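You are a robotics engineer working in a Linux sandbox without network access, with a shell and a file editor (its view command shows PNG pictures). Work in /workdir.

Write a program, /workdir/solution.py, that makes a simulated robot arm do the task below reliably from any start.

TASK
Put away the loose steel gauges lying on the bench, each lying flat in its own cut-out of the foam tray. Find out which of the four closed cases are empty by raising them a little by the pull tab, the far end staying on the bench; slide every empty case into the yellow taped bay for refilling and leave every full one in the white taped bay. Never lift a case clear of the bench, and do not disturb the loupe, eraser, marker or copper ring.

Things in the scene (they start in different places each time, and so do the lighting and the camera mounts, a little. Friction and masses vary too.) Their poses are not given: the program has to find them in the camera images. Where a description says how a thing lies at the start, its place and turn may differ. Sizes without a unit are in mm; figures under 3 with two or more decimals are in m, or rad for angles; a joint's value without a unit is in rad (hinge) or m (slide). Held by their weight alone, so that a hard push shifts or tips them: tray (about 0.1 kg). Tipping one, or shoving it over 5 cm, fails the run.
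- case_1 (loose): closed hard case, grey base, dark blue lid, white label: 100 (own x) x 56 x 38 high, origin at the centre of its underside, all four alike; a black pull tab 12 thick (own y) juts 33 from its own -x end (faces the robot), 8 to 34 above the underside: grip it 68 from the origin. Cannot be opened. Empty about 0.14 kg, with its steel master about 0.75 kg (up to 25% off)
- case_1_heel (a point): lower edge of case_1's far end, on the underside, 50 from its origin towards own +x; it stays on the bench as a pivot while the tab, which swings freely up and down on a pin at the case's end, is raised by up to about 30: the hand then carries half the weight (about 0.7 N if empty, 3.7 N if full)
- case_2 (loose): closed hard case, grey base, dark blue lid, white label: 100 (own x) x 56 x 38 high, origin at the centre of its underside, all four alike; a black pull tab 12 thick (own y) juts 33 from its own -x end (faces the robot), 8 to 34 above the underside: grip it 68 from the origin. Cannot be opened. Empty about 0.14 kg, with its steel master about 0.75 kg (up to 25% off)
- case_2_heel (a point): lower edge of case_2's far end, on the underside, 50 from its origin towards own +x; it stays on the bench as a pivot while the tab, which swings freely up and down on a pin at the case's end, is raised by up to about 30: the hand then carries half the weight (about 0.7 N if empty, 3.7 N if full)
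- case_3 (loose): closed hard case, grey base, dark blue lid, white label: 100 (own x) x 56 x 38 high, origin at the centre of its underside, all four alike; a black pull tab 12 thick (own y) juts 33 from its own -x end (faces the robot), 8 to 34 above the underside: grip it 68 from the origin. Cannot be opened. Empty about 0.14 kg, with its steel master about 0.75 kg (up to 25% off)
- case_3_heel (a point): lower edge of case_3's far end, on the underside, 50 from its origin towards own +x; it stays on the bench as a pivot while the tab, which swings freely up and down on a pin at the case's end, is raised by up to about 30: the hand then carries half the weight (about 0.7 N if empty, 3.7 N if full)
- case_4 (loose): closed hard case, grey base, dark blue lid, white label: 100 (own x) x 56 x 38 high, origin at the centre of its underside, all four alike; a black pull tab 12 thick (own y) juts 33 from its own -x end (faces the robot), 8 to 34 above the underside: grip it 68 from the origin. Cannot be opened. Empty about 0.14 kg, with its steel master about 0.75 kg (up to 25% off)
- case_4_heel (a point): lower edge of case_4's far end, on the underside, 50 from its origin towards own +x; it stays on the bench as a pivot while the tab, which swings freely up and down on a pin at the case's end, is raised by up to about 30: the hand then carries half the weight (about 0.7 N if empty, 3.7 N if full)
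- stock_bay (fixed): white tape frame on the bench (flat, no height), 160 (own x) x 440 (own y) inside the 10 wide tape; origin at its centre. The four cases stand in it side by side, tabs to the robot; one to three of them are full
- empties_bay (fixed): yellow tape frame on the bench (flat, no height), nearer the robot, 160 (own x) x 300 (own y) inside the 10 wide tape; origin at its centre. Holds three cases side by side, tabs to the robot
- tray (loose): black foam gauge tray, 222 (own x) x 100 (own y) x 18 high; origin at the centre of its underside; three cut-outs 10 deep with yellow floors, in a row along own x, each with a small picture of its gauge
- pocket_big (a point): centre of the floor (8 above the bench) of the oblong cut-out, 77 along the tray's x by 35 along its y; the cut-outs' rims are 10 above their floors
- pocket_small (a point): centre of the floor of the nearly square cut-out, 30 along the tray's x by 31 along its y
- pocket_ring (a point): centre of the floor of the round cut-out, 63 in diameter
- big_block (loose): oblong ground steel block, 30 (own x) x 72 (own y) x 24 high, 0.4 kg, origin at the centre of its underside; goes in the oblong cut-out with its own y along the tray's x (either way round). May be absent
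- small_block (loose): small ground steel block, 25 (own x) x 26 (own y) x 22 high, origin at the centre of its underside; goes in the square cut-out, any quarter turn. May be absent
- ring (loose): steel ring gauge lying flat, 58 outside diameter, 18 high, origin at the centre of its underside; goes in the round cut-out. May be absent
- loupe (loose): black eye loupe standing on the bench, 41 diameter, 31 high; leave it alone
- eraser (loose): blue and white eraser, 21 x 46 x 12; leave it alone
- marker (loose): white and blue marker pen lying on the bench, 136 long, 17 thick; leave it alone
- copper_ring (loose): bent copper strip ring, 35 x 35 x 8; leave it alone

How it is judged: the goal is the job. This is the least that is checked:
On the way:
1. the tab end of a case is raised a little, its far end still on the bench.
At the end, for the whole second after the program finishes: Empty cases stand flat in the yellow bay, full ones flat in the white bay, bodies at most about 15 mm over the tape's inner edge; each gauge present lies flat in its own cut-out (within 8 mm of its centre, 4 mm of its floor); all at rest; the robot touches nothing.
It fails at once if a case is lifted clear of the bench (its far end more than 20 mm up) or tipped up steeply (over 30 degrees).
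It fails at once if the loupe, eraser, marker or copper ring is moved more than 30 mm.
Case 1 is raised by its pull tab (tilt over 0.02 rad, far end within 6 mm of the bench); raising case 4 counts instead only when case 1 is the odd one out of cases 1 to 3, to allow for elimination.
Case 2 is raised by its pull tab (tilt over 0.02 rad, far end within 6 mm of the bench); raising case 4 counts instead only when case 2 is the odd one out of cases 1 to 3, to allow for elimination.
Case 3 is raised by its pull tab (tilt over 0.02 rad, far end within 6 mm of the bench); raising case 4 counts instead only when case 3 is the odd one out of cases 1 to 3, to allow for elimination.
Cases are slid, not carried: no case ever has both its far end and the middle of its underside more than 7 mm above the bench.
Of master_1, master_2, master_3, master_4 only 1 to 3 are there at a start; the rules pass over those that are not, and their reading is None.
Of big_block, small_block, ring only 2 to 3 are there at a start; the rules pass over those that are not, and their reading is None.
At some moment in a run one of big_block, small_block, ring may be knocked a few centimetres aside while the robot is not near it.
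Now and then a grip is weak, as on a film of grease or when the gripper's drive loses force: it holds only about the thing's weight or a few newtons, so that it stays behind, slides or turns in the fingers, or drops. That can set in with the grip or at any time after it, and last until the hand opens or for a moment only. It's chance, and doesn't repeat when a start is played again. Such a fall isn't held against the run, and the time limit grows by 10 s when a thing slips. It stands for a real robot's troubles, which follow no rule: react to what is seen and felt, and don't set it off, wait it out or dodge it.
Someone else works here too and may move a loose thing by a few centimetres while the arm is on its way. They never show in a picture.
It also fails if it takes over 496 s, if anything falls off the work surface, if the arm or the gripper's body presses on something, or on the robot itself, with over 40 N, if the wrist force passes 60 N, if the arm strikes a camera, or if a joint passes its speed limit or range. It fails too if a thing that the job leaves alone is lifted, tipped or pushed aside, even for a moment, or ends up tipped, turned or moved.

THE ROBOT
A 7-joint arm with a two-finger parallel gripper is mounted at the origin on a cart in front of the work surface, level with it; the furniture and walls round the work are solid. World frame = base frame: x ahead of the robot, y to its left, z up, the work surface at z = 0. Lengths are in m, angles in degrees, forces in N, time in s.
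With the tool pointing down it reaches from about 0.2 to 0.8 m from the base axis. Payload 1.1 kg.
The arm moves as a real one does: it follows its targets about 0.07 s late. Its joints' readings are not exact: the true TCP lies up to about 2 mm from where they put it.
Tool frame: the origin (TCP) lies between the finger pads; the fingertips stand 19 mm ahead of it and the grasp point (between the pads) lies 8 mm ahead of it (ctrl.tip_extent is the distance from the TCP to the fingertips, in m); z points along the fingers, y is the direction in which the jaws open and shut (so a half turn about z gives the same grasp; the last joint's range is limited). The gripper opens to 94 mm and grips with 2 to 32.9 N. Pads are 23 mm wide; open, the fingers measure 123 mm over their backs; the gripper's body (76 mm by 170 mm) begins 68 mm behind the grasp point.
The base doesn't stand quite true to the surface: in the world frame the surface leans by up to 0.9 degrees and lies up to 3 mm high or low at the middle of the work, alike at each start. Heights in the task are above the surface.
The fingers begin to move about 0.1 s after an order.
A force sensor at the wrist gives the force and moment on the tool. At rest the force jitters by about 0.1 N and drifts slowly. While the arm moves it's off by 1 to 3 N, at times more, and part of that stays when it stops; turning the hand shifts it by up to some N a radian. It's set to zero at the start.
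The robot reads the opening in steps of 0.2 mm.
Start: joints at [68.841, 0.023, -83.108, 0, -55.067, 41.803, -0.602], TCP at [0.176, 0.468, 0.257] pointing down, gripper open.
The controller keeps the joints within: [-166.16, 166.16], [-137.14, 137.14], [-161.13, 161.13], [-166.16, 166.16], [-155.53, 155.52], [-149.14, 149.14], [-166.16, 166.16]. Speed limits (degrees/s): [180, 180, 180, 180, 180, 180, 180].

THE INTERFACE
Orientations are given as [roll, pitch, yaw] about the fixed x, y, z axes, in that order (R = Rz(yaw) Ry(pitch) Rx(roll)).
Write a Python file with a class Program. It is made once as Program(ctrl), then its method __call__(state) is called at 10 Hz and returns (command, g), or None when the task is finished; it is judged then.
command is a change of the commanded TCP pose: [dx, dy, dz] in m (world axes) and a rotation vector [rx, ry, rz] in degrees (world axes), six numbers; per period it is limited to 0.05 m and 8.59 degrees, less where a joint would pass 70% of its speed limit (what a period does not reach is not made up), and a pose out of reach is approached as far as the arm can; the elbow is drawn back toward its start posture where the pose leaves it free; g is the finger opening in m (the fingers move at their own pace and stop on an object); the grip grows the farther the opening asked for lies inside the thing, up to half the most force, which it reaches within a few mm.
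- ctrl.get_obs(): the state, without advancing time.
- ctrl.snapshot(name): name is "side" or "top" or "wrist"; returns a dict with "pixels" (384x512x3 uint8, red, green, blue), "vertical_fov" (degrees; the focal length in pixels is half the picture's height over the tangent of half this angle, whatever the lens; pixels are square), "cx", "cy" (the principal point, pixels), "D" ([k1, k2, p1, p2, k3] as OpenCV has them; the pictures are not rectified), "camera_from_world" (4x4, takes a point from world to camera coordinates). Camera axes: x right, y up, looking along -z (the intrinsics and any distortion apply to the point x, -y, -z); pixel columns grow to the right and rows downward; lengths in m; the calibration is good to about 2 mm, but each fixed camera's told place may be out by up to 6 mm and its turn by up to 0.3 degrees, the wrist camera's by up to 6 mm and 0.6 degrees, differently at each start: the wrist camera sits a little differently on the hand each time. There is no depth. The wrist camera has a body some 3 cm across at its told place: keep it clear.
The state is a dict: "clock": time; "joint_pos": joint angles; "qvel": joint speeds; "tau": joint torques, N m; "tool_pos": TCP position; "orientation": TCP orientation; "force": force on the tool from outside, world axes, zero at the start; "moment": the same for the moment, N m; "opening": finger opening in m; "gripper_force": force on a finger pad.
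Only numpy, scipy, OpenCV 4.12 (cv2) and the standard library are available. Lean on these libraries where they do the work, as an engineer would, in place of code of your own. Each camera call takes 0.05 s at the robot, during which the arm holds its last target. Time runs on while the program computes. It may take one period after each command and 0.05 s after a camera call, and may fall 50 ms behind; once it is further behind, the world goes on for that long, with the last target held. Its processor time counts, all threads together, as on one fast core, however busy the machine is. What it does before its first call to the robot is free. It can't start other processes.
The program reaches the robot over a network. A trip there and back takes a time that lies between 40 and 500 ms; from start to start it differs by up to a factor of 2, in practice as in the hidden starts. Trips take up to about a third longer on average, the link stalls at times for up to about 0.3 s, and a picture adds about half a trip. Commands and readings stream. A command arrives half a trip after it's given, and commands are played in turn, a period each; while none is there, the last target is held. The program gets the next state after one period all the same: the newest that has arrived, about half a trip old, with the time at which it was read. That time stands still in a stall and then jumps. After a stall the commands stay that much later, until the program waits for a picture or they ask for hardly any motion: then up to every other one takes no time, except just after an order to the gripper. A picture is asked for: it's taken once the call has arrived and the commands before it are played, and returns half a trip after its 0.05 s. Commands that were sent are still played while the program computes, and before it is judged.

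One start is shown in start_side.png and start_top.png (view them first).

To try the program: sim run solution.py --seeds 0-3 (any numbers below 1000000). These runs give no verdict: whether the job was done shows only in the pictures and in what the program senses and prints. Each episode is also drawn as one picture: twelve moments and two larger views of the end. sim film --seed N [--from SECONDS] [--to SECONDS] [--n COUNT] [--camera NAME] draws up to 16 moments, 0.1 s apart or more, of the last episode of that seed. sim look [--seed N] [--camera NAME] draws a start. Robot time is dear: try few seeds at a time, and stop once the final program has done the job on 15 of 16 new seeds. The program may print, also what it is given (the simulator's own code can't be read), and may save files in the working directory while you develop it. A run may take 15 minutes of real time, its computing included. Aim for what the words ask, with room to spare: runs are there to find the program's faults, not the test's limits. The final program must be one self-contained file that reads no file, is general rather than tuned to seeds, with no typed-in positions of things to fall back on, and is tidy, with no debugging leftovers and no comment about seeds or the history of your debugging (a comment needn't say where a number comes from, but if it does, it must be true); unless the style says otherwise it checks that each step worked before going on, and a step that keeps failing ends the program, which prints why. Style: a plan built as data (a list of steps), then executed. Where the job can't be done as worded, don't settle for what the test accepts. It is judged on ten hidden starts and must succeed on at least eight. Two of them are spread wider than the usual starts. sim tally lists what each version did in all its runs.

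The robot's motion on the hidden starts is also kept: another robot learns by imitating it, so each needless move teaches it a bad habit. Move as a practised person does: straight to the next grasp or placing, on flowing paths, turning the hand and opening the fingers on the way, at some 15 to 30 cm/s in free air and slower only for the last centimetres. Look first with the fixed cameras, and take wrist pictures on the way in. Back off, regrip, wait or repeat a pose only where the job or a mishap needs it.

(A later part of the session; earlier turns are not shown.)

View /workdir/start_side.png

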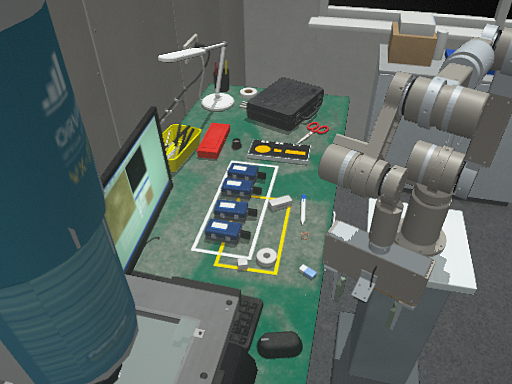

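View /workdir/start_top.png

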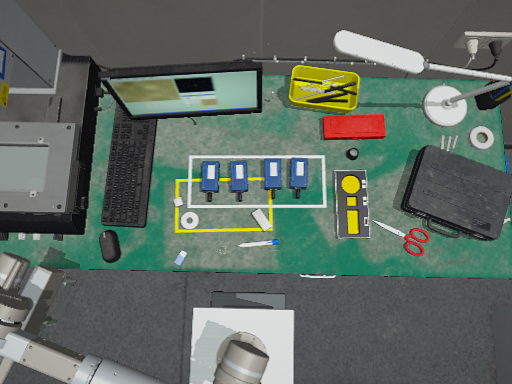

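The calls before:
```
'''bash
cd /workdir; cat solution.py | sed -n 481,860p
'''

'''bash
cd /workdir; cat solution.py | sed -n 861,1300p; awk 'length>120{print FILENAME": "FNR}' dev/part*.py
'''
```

```text
def plan_slide(start, bay, obstacles, waiting=(), side=0, spare=0):
    """A smooth path of poses that takes a held case into a bay, or None.  All in the bay's frame.

    The tabs of the `waiting` cases stay free, and room for `spare` more cases is left on the
    bay's `side` (+1 or -1, along y).
    """
    step = np.array([10.0, 5.0, 5.0])
    first = np.array([start[2], start[0], start[1]])
    low = np.minimum([-90, -90, -bay.outline[0, 1] + 15], first - [0, 20, 40])
    high = np.maximum([90, 60, bay.outline[0, 1] - 15], first + [0, 20, 40])
    before, after = ((first - low) // step).astype(int), ((high - first) // step).astype(int)
    axes = [f + s * np.arange(-b, a + 1) for f, s, b, a in zip(first, step, before, after)]
    lattice = np.stack(np.meshgrid(*axes, indexing="ij"), axis=-1)[..., [1, 2, 0]]

    def footprint(opening):
        fingers = finger_outline(opening) - [GRIP_REACH, 0]
        return np.vstack([perimeter(polygon, 8.0)[0] for polygon in (box(102, 58), fingers)] + [TAB[1:3]])

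    extent = ((low + high)[1:] / 2, (high - low)[1:] / 2 + 100)
    clearance, held = Clearance(obstacles, *extent), footprint(12)
    room = clearance.of_lattice(held, lattice, 4)
    least = min(4.0, room[tuple(before)])
    free = room >= least
    cost, previous = cheapest_paths(free, 1 + (np.maximum(16 - room, 0) / 5) ** 2, tuple(before), [12, 5, 5])

    poses, depth = lattice[free], inset(bay, lattice[free])
    release_room = clearance.of_lattice(footprint(TAB_OPENING), lattice, 4)[free]
    cost = cost + 2.5 * np.abs(poses[:, 2]) + 8 * np.maximum(14 - release_room, 0)
    cost += 2 * np.maximum(22 - depth, 0) + 8 * np.maximum(10 - depth, 0) + 60 * np.maximum(3 - depth, 0)
    cost[(depth < -5) | (release_room < 2)] = np.inf
    if waiting:
        tabs = [place(finger_outline(TAB_OPENING + 16) * [1.6, 1] - [GRIP_REACH, 0], pose) for pose in waiting]
        cost += 40 * np.maximum(5 - Clearance(tabs, *extent).of_lattice(held, lattice, 4)[free], 0)
    reach = side * poses[:, 1] + 28 + 60 * np.abs(np.sin(np.radians(poses[:, 2])))
    cost += 8 * np.maximum(reach + spare * PARKING_PITCH + 8 - bay.outline[0, 1], 0) * (spare > 0)
    if not np.isfinite(cost.min()):
        return None
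    chain = [cost.argmin()]
    while previous[chain[-1]] >= 0:
        chain.append(previous[chain[-1]])
    path = np.array([np.interp(np.arange(0, len(chain) - 0.9, 0.5), np.arange(len(chain)), column)
                     for column in poses[chain[::-1]].T]).T
    return smooth_path(path, lambda candidate: clearance.of(held, candidate).min())


def smooth_path(path, least_room):
    """The smoothest version of a path, with the same ends, that keeps about its clearance."""
    needed = min(least_room(path) - 1.0, 11.0)
    line = np.linspace(path[0], path[-1], len(path))
    padded = np.pad(path - line, ((200, 200), (0, 0)), mode="reflect", reflect_type="odd")
    for sigma in (40, 20, 12, 8, 5, 3, 2):
        candidate = line + gaussian_filter1d(padded, sigma, axis=0)[200:-200]
        if least_room(candidate) >= needed:
            return candidate
    return path


def choose_grip(gauge, pose, clearance, preferred_yaw):
    """The (grip, hand pose, opening) with room for the fingers and little turning, or None."""
    options = []
    for grip in gauge.grips:
        yaw = wrap(pose[2] + grip.angle)
        if abs(yaw) > 110:
            continue
        hand = np.r_[pose[:2] + turn([grip.shift, 0], yaw), yaw]
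        for slack in (18, 11):
            fingers = np.vstack([perimeter(box(24, 15, 0, side * (grip.width + slack + 15) / 2), 4.0)[0]
                                 for side in (1, -1)])
            room = clearance.of(fingers, [hand])[0]
            if room > 2:
                cost = abs(yaw - preferred_yaw) + 15 * max(12 - room, 0) + 6 * (18 - slack)
                options.append((cost + 12 * abs(grip.shift) + 250 * grip.lengthwise, grip, hand, grip.width + slack))
    return min(options, key=lambda option: option[0])[1:] if options else None


def choose_push(gauge, pose, clearance):
    """Hand poses from and to which the shut fingers push a hemmed-in gauge free, or None."""
    body, fingers = perimeter(gauge.shape.outline, 4.0)[0], perimeter(finger_outline(0), 4.0)[0]
    options = []
    for distance in (20, 35, 50):
        for heading in wrap(pose[2] + np.arange(0, 360, 15), 360):
            along = turn([1, 0], heading)
            goal = pose + np.r_[along * distance, 0]
            contact = np.r_[pose[:2] + along * ((turn(body, pose[2]) @ along).min() - 12), wrap(heading, 180)]
            start, end = contact - np.r_[along * 4, 0], contact + np.r_[along * distance, 0]
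            room = min(clearance.of(fingers, np.linspace(start, end, 6)).min(),
                       clearance.of(body, np.linspace(pose, goal, 6)[1:]).min() + 3)
            if room > 2.5 and choose_grip(gauge, goal, clearance, 0.0):
                askew = abs(wrap(heading - pose[2], 90)) if gauge.shape.symmetry else 0
                options.append((askew + distance / 2 - 3 * min(room, 10), start, end, goal))
    return min(options, key=lambda option: option[0])[1:] if options else None


# ---------------------------------------------------------------------------- what is known of the bench

class Setback(Exception):
    """A step did not work as it should."""


class Bump(Setback):
    """The hand met something unforeseen, so the bench has to be surveyed again."""


class Scene:
    """Poses of all things: surveyed by the fixed cameras, bettered by the wrist camera."""

    def __init__(self):
        self.surveyed = {}
        self.close_up = {}
        self.biases = []        # wrist camera minus top camera, for things that both have seen
        self.furniture = []
        self.stowed = set()
        self.full = {}          # case -> whether it is full, once weighed

    def bias(self):
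        return np.r_[np.median(self.biases, axis=0) if self.biases else (0, 0), 0]

    def __getitem__(self, name):
        return self.close_up[name] if name in self.close_up else self.surveyed[name] + self.bias()

    def note(self, name, pose):
        if name not in self.close_up and apart(pose, self.surveyed[name]) < 16:
            self.biases.append(pose[:2] - self.surveyed[name][:2])
        self.close_up[name] = pose

    def gauges(self):
        return [name for name in GAUGES if name in self.surveyed]

    def shape(self, name):
        if name == "tray":
            return tray_shape([gauge for gauge in GAUGES if gauge not in self.stowed])
        return CASE if name in CASES else CLUTTER.get(name) or GAUGES[name].shape

    def obstacles(self, *leave_out):
        outlines = []
        for name in self.surveyed:
            if name not in leave_out and name not in BAYS:
                outlines += (case_outlines(self[name]) if name in CASES
                             else [place(self.shape(name).outline, self[name])])
        return outlines

    def on_tray(self, pose, margin=0.0):
        return bool(np.all(np.abs(relative(self["tray"], pose)[:2]) - margin < (113, 52)))

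    def in_pocket(self, name, pose, tolerance):
        gauge = GAUGES[name]
        error = relative(compose(self["tray"], gauge.pocket), pose)
        askew = gauge.shape.symmetry and abs(wrap(error[2], gauge.shape.symmetry)) > 3 * tolerance
        return np.abs(error[:2]).max() < tolerance and not askew

    def home(self, case):
        return "white" if self.full.get(case) else "yellow"

    def at_home(self, case, tolerance):
        bay = self.home(case)
        return inset(BAYS[bay], relative(self[bay], self[case])) > -tolerance

    def survey(self, view, in_hand=None):
        """Find everything but the copper ring and a gauge in the hand in a top picture."""
        def find(shape, yaws, least, what, count=1):
            found = search(view, shape, WORK_CENTRE, WORK_REACH, yaws, 3.0, count=count)
            if found[-1][0] < least:
                raise Setback(f"the top camera does not see {what}")
            return [refine(view, shape, pose)[0] for _, pose in found]

        def cover(shape, pose):
            view.hide(at_height(place(shape.outline, pose), shape.height))

        seen = {}
        if not self.surveyed:
            for name, shape in BAYS.items():
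                seen[name], = find(shape, np.arange(-20, 21, 2), 0.35, f"the {name} bay")
        cases = find(CASE, np.arange(-96, 97, 6), 0.65, "four cases", count=4)
        cases.sort(key=lambda pose: -pose[1])
        if self.surveyed:
            order = linear_sum_assignment([[apart(self[name], pose) for pose in cases] for name in CASES])[1]
            cases = [cases[i] for i in order]
        for name, pose in zip(CASES, cases):
            seen[name] = pose
            cover(CASE, pose)
        tray = self.shape("tray")
        if self.surveyed:
            yaws = self["tray"][2] + np.arange(-30, 31, 3)
            seen["tray"] = refine(view, tray, search(view, tray, self["tray"], 70, yaws, 2.0)[0][1])[0]
        else:
            seen["tray"], = find(tray, all_yaws(tray, 6), 0.45, "the tray")
        for name in ("marker", "eraser", "loupe"):
            seen[name], = find(CLUTTER[name], all_yaws(CLUTTER[name], 8), 0.0, f"the {name}")
            cover(CLUTTER[name], seen[name])
        self.surveyed.update(seen)
        self.close_up.clear()

        known = self.gauges()
        for name in (name for name in known if name != in_hand):
            shape = GAUGES[name].shape
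            pose = find_gauge(view, shape)
            if pose is None:
                raise Setback(f"the top camera no longer sees the {name}")
            self.surveyed[name] = pose
            cover(shape, pose)
        self.stowed = {name for name in self.stowed if self.in_pocket(name, self[name], 4.5)}
        cover(tray, seen["tray"])
        for name, gauge in GAUGES.items():
            pose = None if name in known else find_gauge(view, gauge.shape)
            if pose is not None:
                self.surveyed[name] = pose
                cover(gauge.shape, pose)
        self.furniture = dark_furniture(view)

    def find_copper_ring(self, view):
        """Too thin to show from above, it is found from the side, relative to the yellow bay."""
        bay, ring = self.surveyed["yellow"], CLUTTER["copper_ring"]
        bay_from_side = search(view, BAYS["yellow"], bay, 24, [bay[2]], 1.5)[0][1]
        score, pose = search(view, ring, bay, (190, 300), [0], 2.0)[0]
        if score > 0.1:
            self.surveyed["copper_ring"] = pose + bay - bay_from_side

    def spot(self, view, name, reach, yaw_range=None):
        """Look for a thing near its known pose in a wrist picture.  Returns whether it is there."""
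        shape, expected = self.shape(name), self[name]
        bases = (0.0, POCKET_FLOOR, TRAY_TOP) if name in GAUGES and self.on_tray(expected, 50) else (0.0,)
        yaws = all_yaws(shape, 6) if yaw_range is None else expected[2] + np.arange(-yaw_range, yaw_range + 1, 3)
        others = [] if name == "tray" else self.obstacles(name, "tray", *self.stowed)
        options = []
        for score, pose in search(view, shape, expected, reach, yaws, 1.5, count=3, samples=160):
            if name in GAUGES:
                score, pose = search(view, shape, pose, 4, yaws, 0.6, samples=160)[0]
            pose, agreement = max((refine(view, shape, view.along_sight(pose, shape.height, base), base)
                                   for base in bases), key=lambda fit: fit[1])
            mistaken = any(cv2.pointPolygonTest(other.astype(np.float32), tuple(pose[:2]), False) > 0
                           for other in others)
            if score > (0.15 if name == "tray" else 0.45) and agreement > 0.6 and not mistaken:
                options.append((score * agreement - apart(pose, expected) / 1000, pose))
        if options:
            self.note(name, max(options, key=lambda option: option[0])[1])
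        return bool(options)

    def room_around(self, gauge):
        """What the fingers must keep off when they take a gauge."""
        under = ["tray"] if self.on_tray(self[gauge]) else []
        return Clearance(self.obstacles(gauge, *under) + self.furniture, self[gauge], 130)

    def free_spot(self):
        """A clear place on the bench between the tray and the bays, to put a gauge down."""
        centre = (self["tray"] + self["yellow"]) / 2
        spots = centre + np.mgrid[-100:101:20, -120:261:20, 0:1].reshape(3, -1).T
        room = Clearance(self.obstacles() + self.furniture, centre, 350).of(np.zeros((1, 2)), spots)
        return spots[np.argmax(np.minimum(room, 60) - np.linalg.norm(spots - centre, axis=1) / 50)][:2]

    def find_way(self, case, bay_name, waiting=(), side=0, spare=0):
        bay = self[bay_name]
        path = plan_slide(relative(bay, self[case]), BAYS[bay_name],
                          [turn(outline - bay[:2], -bay[2]) for outline in self.obstacles(case)],
                          [relative(bay, self[other]) for other in waiting], side, spare)
        return None if path is None else np.array([compose(bay, pose) for pose in path])

    def has_way(self, case, other, other_pose):
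        """Whether `case` could be slid to its bay (if empty) with `other` standing at `other_pose`."""
        present, self.close_up[other] = self[other], other_pose
        way = self.find_way(case, self.home(case))
        self.close_up[other] = present
        return way is not None

    def plan_slide(self, case, waiting, side):
        """Poses that slide a weighed case to its bay, leaving a way in for the cases still waiting."""
        empties = sum(not full for full in self.full.values())
        spare = 0 if self.full[case] else min(len(waiting), 3 - empties)
        direct = self.find_way(case, self.home(case), waiting, side, spare)
        if direct is None or not spare or self.has_way(waiting[0], case, direct[-1]):
            return direct
        for extra in (0.5, 1, 2):
            path = self.find_way(case, self.home(case), waiting, side, spare + extra)
            if self.has_way(waiting[0], case, path[-1]):
                return path
        return direct

    def plan_nudge(self, case):
        """Another case and a shift within its own bay that lets `case` through, or None."""
        body = np.vstack([perimeter(outline, 8.0)[0] for outline in case_outlines(np.zeros(3))])
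        for other in sorted(set(self.full) - {case}, key=lambda name: apart(self[name], self[case])):
            start, bay = self[other], self[self.home(other)]
            clearance = Clearance(self.obstacles(other), start, 260)
            away = np.sign(start[1] - self[case][1])
            for dy, dx in ((y, x) for y in (0, 10, 20, 35, 55, -20, -45, 85, 130, 180) for x in (0, 12, 24, -15, -30) if x or y):
                goal = start + np.r_[turn([dx, away * dy], bay[2]), 0]
                if (inset(BAYS[self.home(other)], relative(bay, goal)) > -3
                        and clearance.of(body, np.linspace(start, goal, 20))[2:].min() > 3
                        and self.has_way(case, other, goal)):
                    return other, goal
        return None


# ---------------------------------------------------------------------------- the arm

PERIOD = 0.1
FREE_SPEED, SLIDE_SPEED, TURN_SPEED = 200.0, 110.0, 55.0    # averages over a move
BUMP_FORCE = 25.0
POINTING_DOWN = Rotation.from_euler("y", 180, degrees=True)


def eased(share):
    return (1 - np.cos(np.pi * np.clip(share, 0, 1))) / 2


class Arm:
    """Motion as generators of commands.  The hand's pose is (x, y, yaw) and the fingertips' z;
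    at yaw 0 the jaws open along y and the wrist camera is on the far side."""

    def __init__(self, ctrl, state):
        self.tip = ctrl.tip_extent * 1000
        self.history = deque(maxlen=120)
        self.sense(state)
        self.commanded = self.tool(state)
        self.target = self.hand(state)
        self.velocity = np.zeros(4)
        self.opening = self.released = state["opening"] * 1000

    def sense(self, state):
        self.state = state
        if not self.history or state["clock"] > self.history[-1]["clock"]:
            self.history.append(state)

    @staticmethod
    def tool(state):
        return BENCH_FROM_WORLD @ rigid(Rotation.from_euler("xyz", state["orientation"], degrees=True),
                                        np.asarray(state["tool_pos"]) * 1000)

    def hand(self, state=None):
        """The measured (x, y, yaw, z)."""
        tool = self.tool(state or self.state)
        x, y, z = transform(tool, np.array([0, 0, self.tip]))
        return np.array([x, y, np.degrees(np.arctan2(-tool[1, 0], -tool[0, 0])), z])

    def gap(self):
        return self.state["opening"] * 1000

    def force_zero(self):
        """The vertical force lately read with the arm still and the fingers free."""
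        free = [state for state in self.history if state["gripper_force"] < 0.5]
        free.sort(key=lambda state: np.abs(state["qvel"]).max())
        return np.median([state["force"][2] for state in free[:9]])

    def open(self, opening=None):
        """Open to the given width, or again to the width from before the grip."""
        self.opening = self.released = opening or self.released

    def squeeze(self, width):
        self.opening = width - 10

    def command(self, target):
        rotation = Rotation.from_euler("z", target[2], degrees=True) * POINTING_DOWN
        tool = rigid(rotation, [target[0], target[1], target[3] + self.tip])
        before, after = WORLD_FROM_BENCH @ self.commanded, WORLD_FROM_BENCH @ tool
        self.velocity, self.target, self.commanded = target - self.target, np.array(target, float), tool
        turned = Rotation.from_matrix(after[:3, :3] @ before[:3, :3].T).as_rotvec(degrees=True)
        return np.r_[(after - before)[:3, 3] / 1000, turned], self.opening / 1000

    def follow(self, targets, watch=None):
        for target in targets:
            if np.linalg.norm(self.state["force"]) > BUMP_FORCE:
                raise Bump("the hand ran into something")
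            if watch:
                watch()
            yield self.command(target)

    def hold(self, periods):
        for _ in range(periods):
            yield self.command(self.target)

    def move(self, pose, z, over=None, watch=None):
        """One flowing move: up to the height `over`, across to `pose`, and down to z."""
        start = self.target
        over = max(start[3], z) if over is None else over
        across = np.r_[pose - start[:3], 0]
        rise, drop = np.array([0, 0, 0, max(over - start[3], 0)]), np.array([0, 0, 0, z - max(over, start[3])])
        if start[3] > over + 40:
            across[3], drop[3] = over - start[3], z - over
        swing = np.degrees(np.arctan2(pose[1], pose[0]) - np.arctan2(start[1], start[0]))
        turning = np.abs([across[2], swing, across[2] - swing]).max()
        travel = max(np.linalg.norm(across[[0, 1, 3]]) / FREE_SPEED, turning / TURN_SPEED)
```

```text
        travel += 0.35 if np.abs(across).max() > 0.05 else 0
        up, down = (0.3 + abs(a[3]) / speed if abs(a[3]) > 0.05 else 0 for a, speed in ((rise, 180), (drop, 100)))
        set_off = 0.6 * up
        descend = max(set_off + travel - 0.4 * down, up)
        end = max(up, set_off + travel, descend + down)
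        times = np.arange(1, np.ceil(end / PERIOD - 1e-6) + 1) * PERIOD
        yield from self.follow(start + sum(np.outer(eased((times - begin) / max(span, 1e-6)), part) for part, begin, span
                                           in ((rise, 0, up), (across, set_off, travel), (drop, descend, down))), watch)

    def trace(self, path, duration, watch=None):
        """Follow a path of (x, y, yaw, z) in the given time, easing in and out."""
        periods = int(np.ceil(duration / PERIOD))
        lengths = np.r_[0, np.cumsum(np.linalg.norm(np.diff(path, axis=0), axis=1))]
        stations = lengths[-1] * eased(np.arange(1, periods + 1) / periods)
        yield from self.follow(np.array([np.interp(stations, lengths, column) for column in path.T]).T, watch)

    def brake(self):
        """Come to a stop without going any lower."""
        for _ in range(3):
            step = self.velocity * 0.5
            step[3] = max(step[3], 0)
            yield self.command(self.target + step)

    def resync(self):
        """With the arm at rest, take up any motion that the controller has left out."""
        if np.abs(self.hand() - self.target).max() > 5 and np.abs(self.state["qvel"]).max() < 1:
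            self.commanded, self.target = self.tool(self.state), self.hand()


# ---------------------------------------------------------------------------- the job

@dataclass
class Step:
    action: str         # a method of Program
    arguments: tuple = ()

    def __str__(self):
        return " ".join([self.action, *self.arguments[:1]])


@dataclass
class Held:
    name: str
    grip: Grip
    askew: bool         # taken off the tray, where it may have lain tilted


TRAVEL_Z = 56.0         # fingertips; a carried gauge then clears everything on the bench
GAUGE_VIEW_Z, CASE_VIEW_Z = 70.0, 62.0
BEHIND = np.array([-68.0, 0, 0])    # this far short of a thing, the wrist camera is right over it
OUT_OF_SIGHT = (np.array([230.0, 170.0, 20.0]), 130.0)     # where the arm hides nothing from the top camera
SEATED_Z = TRAY_TOP + 1     # fingertips, with a gauge down in its pocket
TOUCH_FORCE = 6.0
TAB_WIDTH, TAB_TIP_Z = 12.0, 12.0
RAISE = np.array([3.2, 12.0])       # forward and up along the pin's arc about the heel
EMPTY_BELOW, FULL_ABOVE = 1.8, 2.3  # N carried by the hand
ATTEMPTS, INSPECTIONS = 6, 4


class Program:
    def __init__(self, ctrl):
        self.ctrl = ctrl
        self.scene = Scene()
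        self.arm = None
        self.plan = deque([Step("look_around")])
        self.commands = self.execute()
        self.wrist_correction, self.first_hidden_row = np.eye(4), None
        self.held = None        # the gauge in the hand
        self.side = 0           # the cases are taken in turn toward this side
        self.attempt = 0        # at the present step
        self.inspections = 0

    def __call__(self, state):
        self.arm = self.arm or Arm(self.ctrl, state)
        self.arm.sense(state)
        return next(self.commands, None)

    def make_plan(self):
        """Gauges first, as they may lie in the cases' way; then the cases, ending with the one
        that stands farthest to the side of the yellow bay, so that none is walled in."""
        scene = self.scene
        gauges = sorted(set(scene.gauges()) - scene.stowed,
                        key=lambda name: (not scene.on_tray(scene[name]), apart(scene[name], self.arm.target)))
        across = {name: relative(scene["yellow"], scene[name])[1] for name in CASES}
        self.side = self.side or (1 if max(across.values()) + min(across.values()) > 0 else -1)
        cases = sorted((name for name in CASES if name not in scene.full or not scene.at_home(name, 8)),
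                       key=lambda name: self.side * across[name])
        steps = [Step("stow", (name,)) for name in gauges] + [Step("sort", (name,)) for name in cases]
        return steps + [Step("inspect")] if steps else []

    def execute(self):
        while self.plan:
            step, bumped = self.plan.popleft(), False
            for self.attempt in range(ATTEMPTS):
                try:
                    if bumped:
                        yield from self.survey()
                    yield from getattr(self, step.action)(*step.arguments)
                    break
                except Setback as setback:
                    print(f"{self.arm.state['clock']:.1f} s, {step}: {setback}")
                    bumped = isinstance(setback, Bump)
                    yield from self.recover()
            else:
                print(f"Stopped: '{step}' failed {ATTEMPTS} times.")
                return

    def recover(self):
        """Stop, let go of anything but a gauge in the air, and rise."""
        arm = self.arm
        yield from arm.brake()
        if arm.target[3] < TRAVEL_Z - 1:
            if not self.held and arm.opening < arm.released:
                arm.open()
                yield from arm.hold(3)
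            for target in np.linspace(arm.target, np.r_[arm.target[:3], TRAVEL_Z], 7)[1:]:
                yield arm.command(target)
        for _ in range(10):
            if np.linalg.norm(arm.state["force"]) < BUMP_FORCE:
                break
            yield from arm.hold(1)

    # -- looking

    def picture(self, camera):
        view = View(self.ctrl.snapshot(camera))
        self.arm.sense(self.ctrl.get_obs())
        if camera == "wrist" and self.first_hidden_row:
            view.pose = view.pose @ self.wrist_correction
            view.clear[self.first_hidden_row:] = 0
        return view

    def look_around(self):
        top, side, wrist = (self.picture(camera) for camera in ("top", "side", "wrist"))
        self.scene = Scene()
        self.scene.survey(top)
        self.scene.find_copper_ring(side)
        self.wrist_correction, self.first_hidden_row = calibrate_wrist(wrist, self.arm.tool(self.arm.state))
        self.plan.extend(self.make_plan())
        yield from ()

    def survey(self):
        yield from self.arm.move(*OUT_OF_SIGHT)
        self.scene.survey(self.picture("top"), self.held and self.held.name)

    def inspect(self):
        """Check the whole bench from above, and plan whatever is left to do."""
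        yield from self.survey()
        if len(self.scene.full) == len(CASES) and len(set(self.scene.full.values())) == 1:
            print("The cases cannot all be alike; weighing them again.")
            self.scene.full.clear()
        steps = self.make_plan()
        self.inspections += 1
        if not steps:
            print("Done. Stowed:", ", ".join(sorted(self.scene.stowed)) + ". Empty:",
                  ", ".join(name for name in CASES if not self.scene.full[name]) + ".")
        elif self.inspections < INSPECTIONS:
            self.plan.extend(steps)
        else:
            print("Stopped: still not right:", ", ".join(map(str, steps[:-1])))

    def approach(self, name, viewpoint, z, reach, yaw_range=None):
        """Measure a thing from the pose that `viewpoint()` gives, following it if it has been moved.

        The fingers take the opening that comes with the pose on the way, once clear of the bench.
        """
        def on_the_way():
            if self.held:
                self.check_held()
            elif self.arm.target[3] > TRAVEL_Z - 4:
                self.arm.open(opening)

        for _ in range(3):
            expected = self.scene[name]
            pose, opening = viewpoint()
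            yield from self.arm.move(pose, z, over=z, watch=on_the_way)
            view = self.picture("wrist")
            self.arm.resync()
            if self.held:
                outline = place(GAUGES[self.held.name].shape.outline * 1.1,
                                compose(self.arm.target[:3], self.held.grip.gauge_in_hand()))
                view.hide(np.vstack([at_height(outline, z - 14), at_height(outline, z + 15)]))
            if not self.scene.spot(view, name, reach, yaw_range):
                break
            pose = self.scene[name]
            if apart(pose, expected) < 25 or view.sees(self.scene.shape(name), pose).mean() > 0.7:
                return view
        yield from self.survey()
        raise Setback(f"the {name} was not where it had been")

    # -- gauges

    def stow(self, name):
        if not self.held:
            yield from self.pick(name)
        if self.held and self.held.askew:
            yield from self.put_down()
            yield from self.pick(name)
        if self.held:
            yield from self.put(name)

    def pick(self, name):
        arm, scene, gauge = self.arm, self.scene, GAUGES[name]

        def choose():
            return choose_grip(gauge, scene[name], scene.room_around(name), wrap(scene["tray"][2], 180))

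        def viewpoint():
            _, pose, opening = choose() or (None, np.r_[scene[name][:2], 0], arm.released)
            return compose(pose, BEHIND), opening

        view = yield from self.approach(name, viewpoint, GAUGE_VIEW_Z + 15 * self.attempt, 85)
        for other in scene.gauges():
            if other != name and other not in scene.stowed and view.sees(GAUGES[other].shape, scene[other]).mean() > 0.5:
                scene.spot(view, other, 60)
        on_tray = scene.on_tray(scene[name])
        tip_z = TRAY_TOP + 2 if on_tray else gauge.tip_height
        if on_tray:
            sunk, proud = (refine(view, gauge.shape, scene[name], base)[1] for base in (POCKET_FLOOR, POCKET_FLOOR + 7))
            if scene.spot(view, "tray", 30, 9) and scene.in_pocket(name, scene[name], 3.4) and sunk > max(proud, 0.76):
                scene.stowed.add(name)
                return
        choice = choose()
        if choice is None:
            yield from self.push_free(name, tip_z)
            raise Setback(f"the {name} was hemmed in and had to be pushed free")
        grip, pose, opening = choice
        arm.open(opening)
        yield from arm.move(pose, tip_z)
        arm.squeeze(grip.width)
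        yield from arm.hold(4)
        self.held = Held(name, grip, on_tray)

    def push_free(self, name, tip_z):
        arm = self.arm
        push = choose_push(GAUGES[name], self.scene[name], self.scene.room_around(name))
        if push is None:
            raise Setback(f"there is no room for the fingers beside the {name}")
        start, end, self.scene.close_up[name] = push
        arm.open(1.0)
        yield from arm.move(start, tip_z)
        yield from arm.trace(at_height(np.array([start, end]), tip_z), 0.5 + apart(start, end) / 50)

    def check_held(self):
        name = self.held.name
        if self.arm.gap() < self.held.grip.width - 7:
            self.held = None
            self.scene.close_up[name] = np.r_[self.arm.hand()[:2], self.scene[name][2]]
            raise Setback(f"the {name} slipped out of the fingers")

    def put(self, name):
        arm, scene, gauge, grip = self.arm, self.scene, GAUGES[name], self.held.grip
        rim = TRAY_TOP + gauge.tip_height       # the fingertips' height when the gauge meets the rim

        def over_pocket():
            yaw = wrap(scene["tray"][2] + 90 * grip.lengthwise, 180)
            return np.r_[place(gauge.pocket[:2], scene["tray"]) + turn([grip.shift, 0], yaw), yaw]

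        def viewpoint():
            return compose(over_pocket(), BEHIND), None

        for _ in range(2):
            view = yield from self.approach("tray", viewpoint, TRAVEL_Z, 55, 24)
            if not pocket_is_clear(view, gauge, scene["tray"]):
                print(f"Something lies over the pocket of the {name}; that has to be cleared first.")
                yield from self.put_down()
                self.plan = deque([Step("inspect")])
                return
            yield from arm.move(over_pocket(), rim + 3, watch=self.check_held)
            free = np.median([state["force"][2] for state in list(arm.history)[-8:]])
            if (yield from self.lower_into_pocket(rim, free)):
                break
        lowered = arm.state["clock"]
        yield from self.let_go()
        for _ in range(5):
            if arm.hand()[3] > SEATED_Z + 3:
                yield from arm.hold(1)
        scene.close_up[name] = compose(scene["tray"], gauge.pocket)
        if any(state["force"][2] - free > TOUCH_FORCE and arm.hand(state)[3] > SEATED_Z + 3
               for state in arm.history if state["clock"] >= lowered):
            raise Setback(f"the {name} stopped short of its pocket's floor")
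        scene.stowed.add(name)

    def lower_into_pocket(self, rim, free_force):
        """Lower gently, never far past the rim before the readings show that the gauge is in.

        Returns whether it got past the rim.
        """
        arm = self.arm
        for _ in range(40):
            self.check_held()
            z = arm.hand()[3]
            inside = z < rim - 2.5
            if arm.state["force"][2] - free_force > TOUCH_FORCE:
                yield arm.command(np.r_[arm.target[:3], z])
                return inside
            if inside and arm.target[3] <= SEATED_Z:
                return True
            yield arm.command(np.r_[arm.target[:3], max(arm.target[3] - 1.1, SEATED_Z if inside else rim - 5.5)])
        return False

    def put_down(self):
        """Lay the gauge in the hand flat on a clear part of the bench."""
        name, grip = self.held.name, self.held.grip
        pose = np.r_[self.scene.free_spot(), self.arm.target[2]]
        yield from self.arm.move(pose, TRAY_TOP + 3 - POCKET_FLOOR, over=TRAVEL_Z, watch=self.check_held)
        yield from self.let_go()
        self.scene.close_up[name] = compose(pose, grip.gauge_in_hand())

    def let_go(self):
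        self.arm.open(self.held.grip.width + (6 if self.held.grip.lengthwise else 11))
        self.held = None
        yield from self.arm.hold(3)

    # -- cases

    def sort(self, name):
        """Weigh a case and, in the same grip, slide it to its bay if it is not there."""
        scene = self.scene
        yield from self.grip_tab(name)
        grip = self.arm.target
        if name not in scene.full:
            yield from self.weigh(name)
        if scene.at_home(name, 4 if scene.full[name] else 0):
            yield from self.release_tab(grip)
            return
        waiting = sorted(set(CASES) - set(scene.full), key=lambda other: self.side * scene[other][1])
        path = scene.plan_slide(name, waiting, self.side)
        if path is None:
            yield from self.release_tab(grip)
            nudge = scene.plan_nudge(name)
            if nudge is None:
                raise Setback(f"there is no clear way to the {scene.home(name)} bay")
            print(f"{nudge[0]} is in the way of {name} and is shifted within its bay.")
            self.plan.extendleft([Step("sort", (name,)), Step("nudge", nudge)])
            return
        yield from self.slide(name, grip, path)
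        if not scene.at_home(name, 8):
            raise Setback(f"it did not follow the hand into the {scene.home(name)} bay")

    def nudge(self, name, goal):
        yield from self.grip_tab(name)
        yield from self.slide(name, self.arm.target, np.array([self.scene[name], goal]))

    def grip_tab(self, name):
        arm, scene = self.arm, self.scene

        def tab():
            return compose(scene[name], np.array([-GRIP_REACH, 0, 0]))

        view = yield from self.approach(name, lambda: (tab(), TAB_OPENING), CASE_VIEW_Z, 55, 30)
        for other in CASES:
            if other != name and view.sees(CASE, scene[other]).mean() > 0.6:
                scene.spot(view, other, 40, 12)
        yield from arm.move(tab(), TAB_TIP_Z)
        arm.squeeze(TAB_WIDTH)
        yield from arm.hold(5)

    def check_tab(self):
        if self.arm.gap() < TAB_WIDTH - 5:
            raise Setback("the tab slipped out of the fingers")

    def weigh(self, name):
        """Raise the tab, see that the case has come up with it, and feel how much the hand carries."""
        arm, scene = self.arm, self.scene
        down = arm.target
        up = np.r_[place([RAISE[0], 0], down[:3]), down[2], down[3] + RAISE[1]]
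        yield from arm.trace(np.array([down, up]), 0.6, self.check_tab)
        yield from arm.hold(2)
        view = self.picture("wrist")
        since = arm.state["clock"]
        fits = {tilt: refine(view, raised_case_shape(tilt), scene[name]) for tilt in np.arange(0, 0.13, 0.02)}
        tilt = max(fits, key=lambda angle: fits[angle][1])
        for _ in range(12):
            yield from arm.hold(1)
            raised = [state["force"][2] for state in arm.history if state["clock"] >= since]
            if len(raised) >= 4:
                break
        load, trouble = arm.force_zero() - np.mean(raised), None
        if tilt < 0.03 or fits[tilt][1] < 0.6:
            trouble = "the case did not come up with the hand"
        elif EMPTY_BELOW <= load <= FULL_ABOVE or np.ptp(raised) > 1.2:
            trouble = f"a load of {load:.1f} N is not clearly empty or full"
        if trouble:
            yield from self.release_tab(down)
            raise Setback(trouble)
        scene.full[name] = bool(load > FULL_ABOVE)
        scene.close_up[name] = fits[tilt][0]
        print(f"{name} loads the hand with {load:.1f} N: {'full' if scene.full[name] else 'empty'}")

    def release_tab(self, grip):
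        arm = self.arm
        if arm.target[3] > grip[3] + 0.1:
            yield from arm.trace(np.array([arm.target, grip]), 0.6)
            yield from arm.hold(2)
        arm.open()
        yield from arm.hold(2)

    def slide(self, name, grip, path):
        """Slide a held case along a path of its poses, let go, and look where it stands."""
        arm, scene = self.arm, self.scene
        in_case = relative(scene[name], grip[:3])
        hand = np.array([np.r_[compose(pose, in_case), grip[3]] for pose in
                         np.array([np.interp(np.linspace(0, len(path) - 1, 60), np.arange(len(path)), column)
                                   for column in path.T]).T])
        hand[:, 2] += 360 * np.round((grip[2] - hand[0, 2]) / 360)
        moves = np.diff(hand, axis=0)
        distance = np.r_[0, np.cumsum(np.hypot(moves[:, 0], moves[:, 1]))]
        hand += np.outer(1 - eased(distance / min(20, distance[-1] + 1e-6)), arm.target - hand[0])
        hand[:, 3] += 1.5 * np.sin(np.pi * np.linspace(0, 1, len(hand))) ** 0.5
        duration = 0.4 + distance[-1] / SLIDE_SPEED + np.abs(moves[:, 2]).sum() / TURN_SPEED

        def watch():
            scene.close_up[name] = compose(arm.hand()[:3], relative(in_case, np.zeros(3)))
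            self.check_tab()

        yield from arm.trace(hand, duration, watch)
        scene.close_up[name] = path[-1]
        yield from self.release_tab(hand[-1])
        if not scene.spot(self.picture("wrist"), name, 40, 30):
            yield from self.survey()
dev/part3.py: 192
dev/part3.py: 295
dev/part3.py: 502
```

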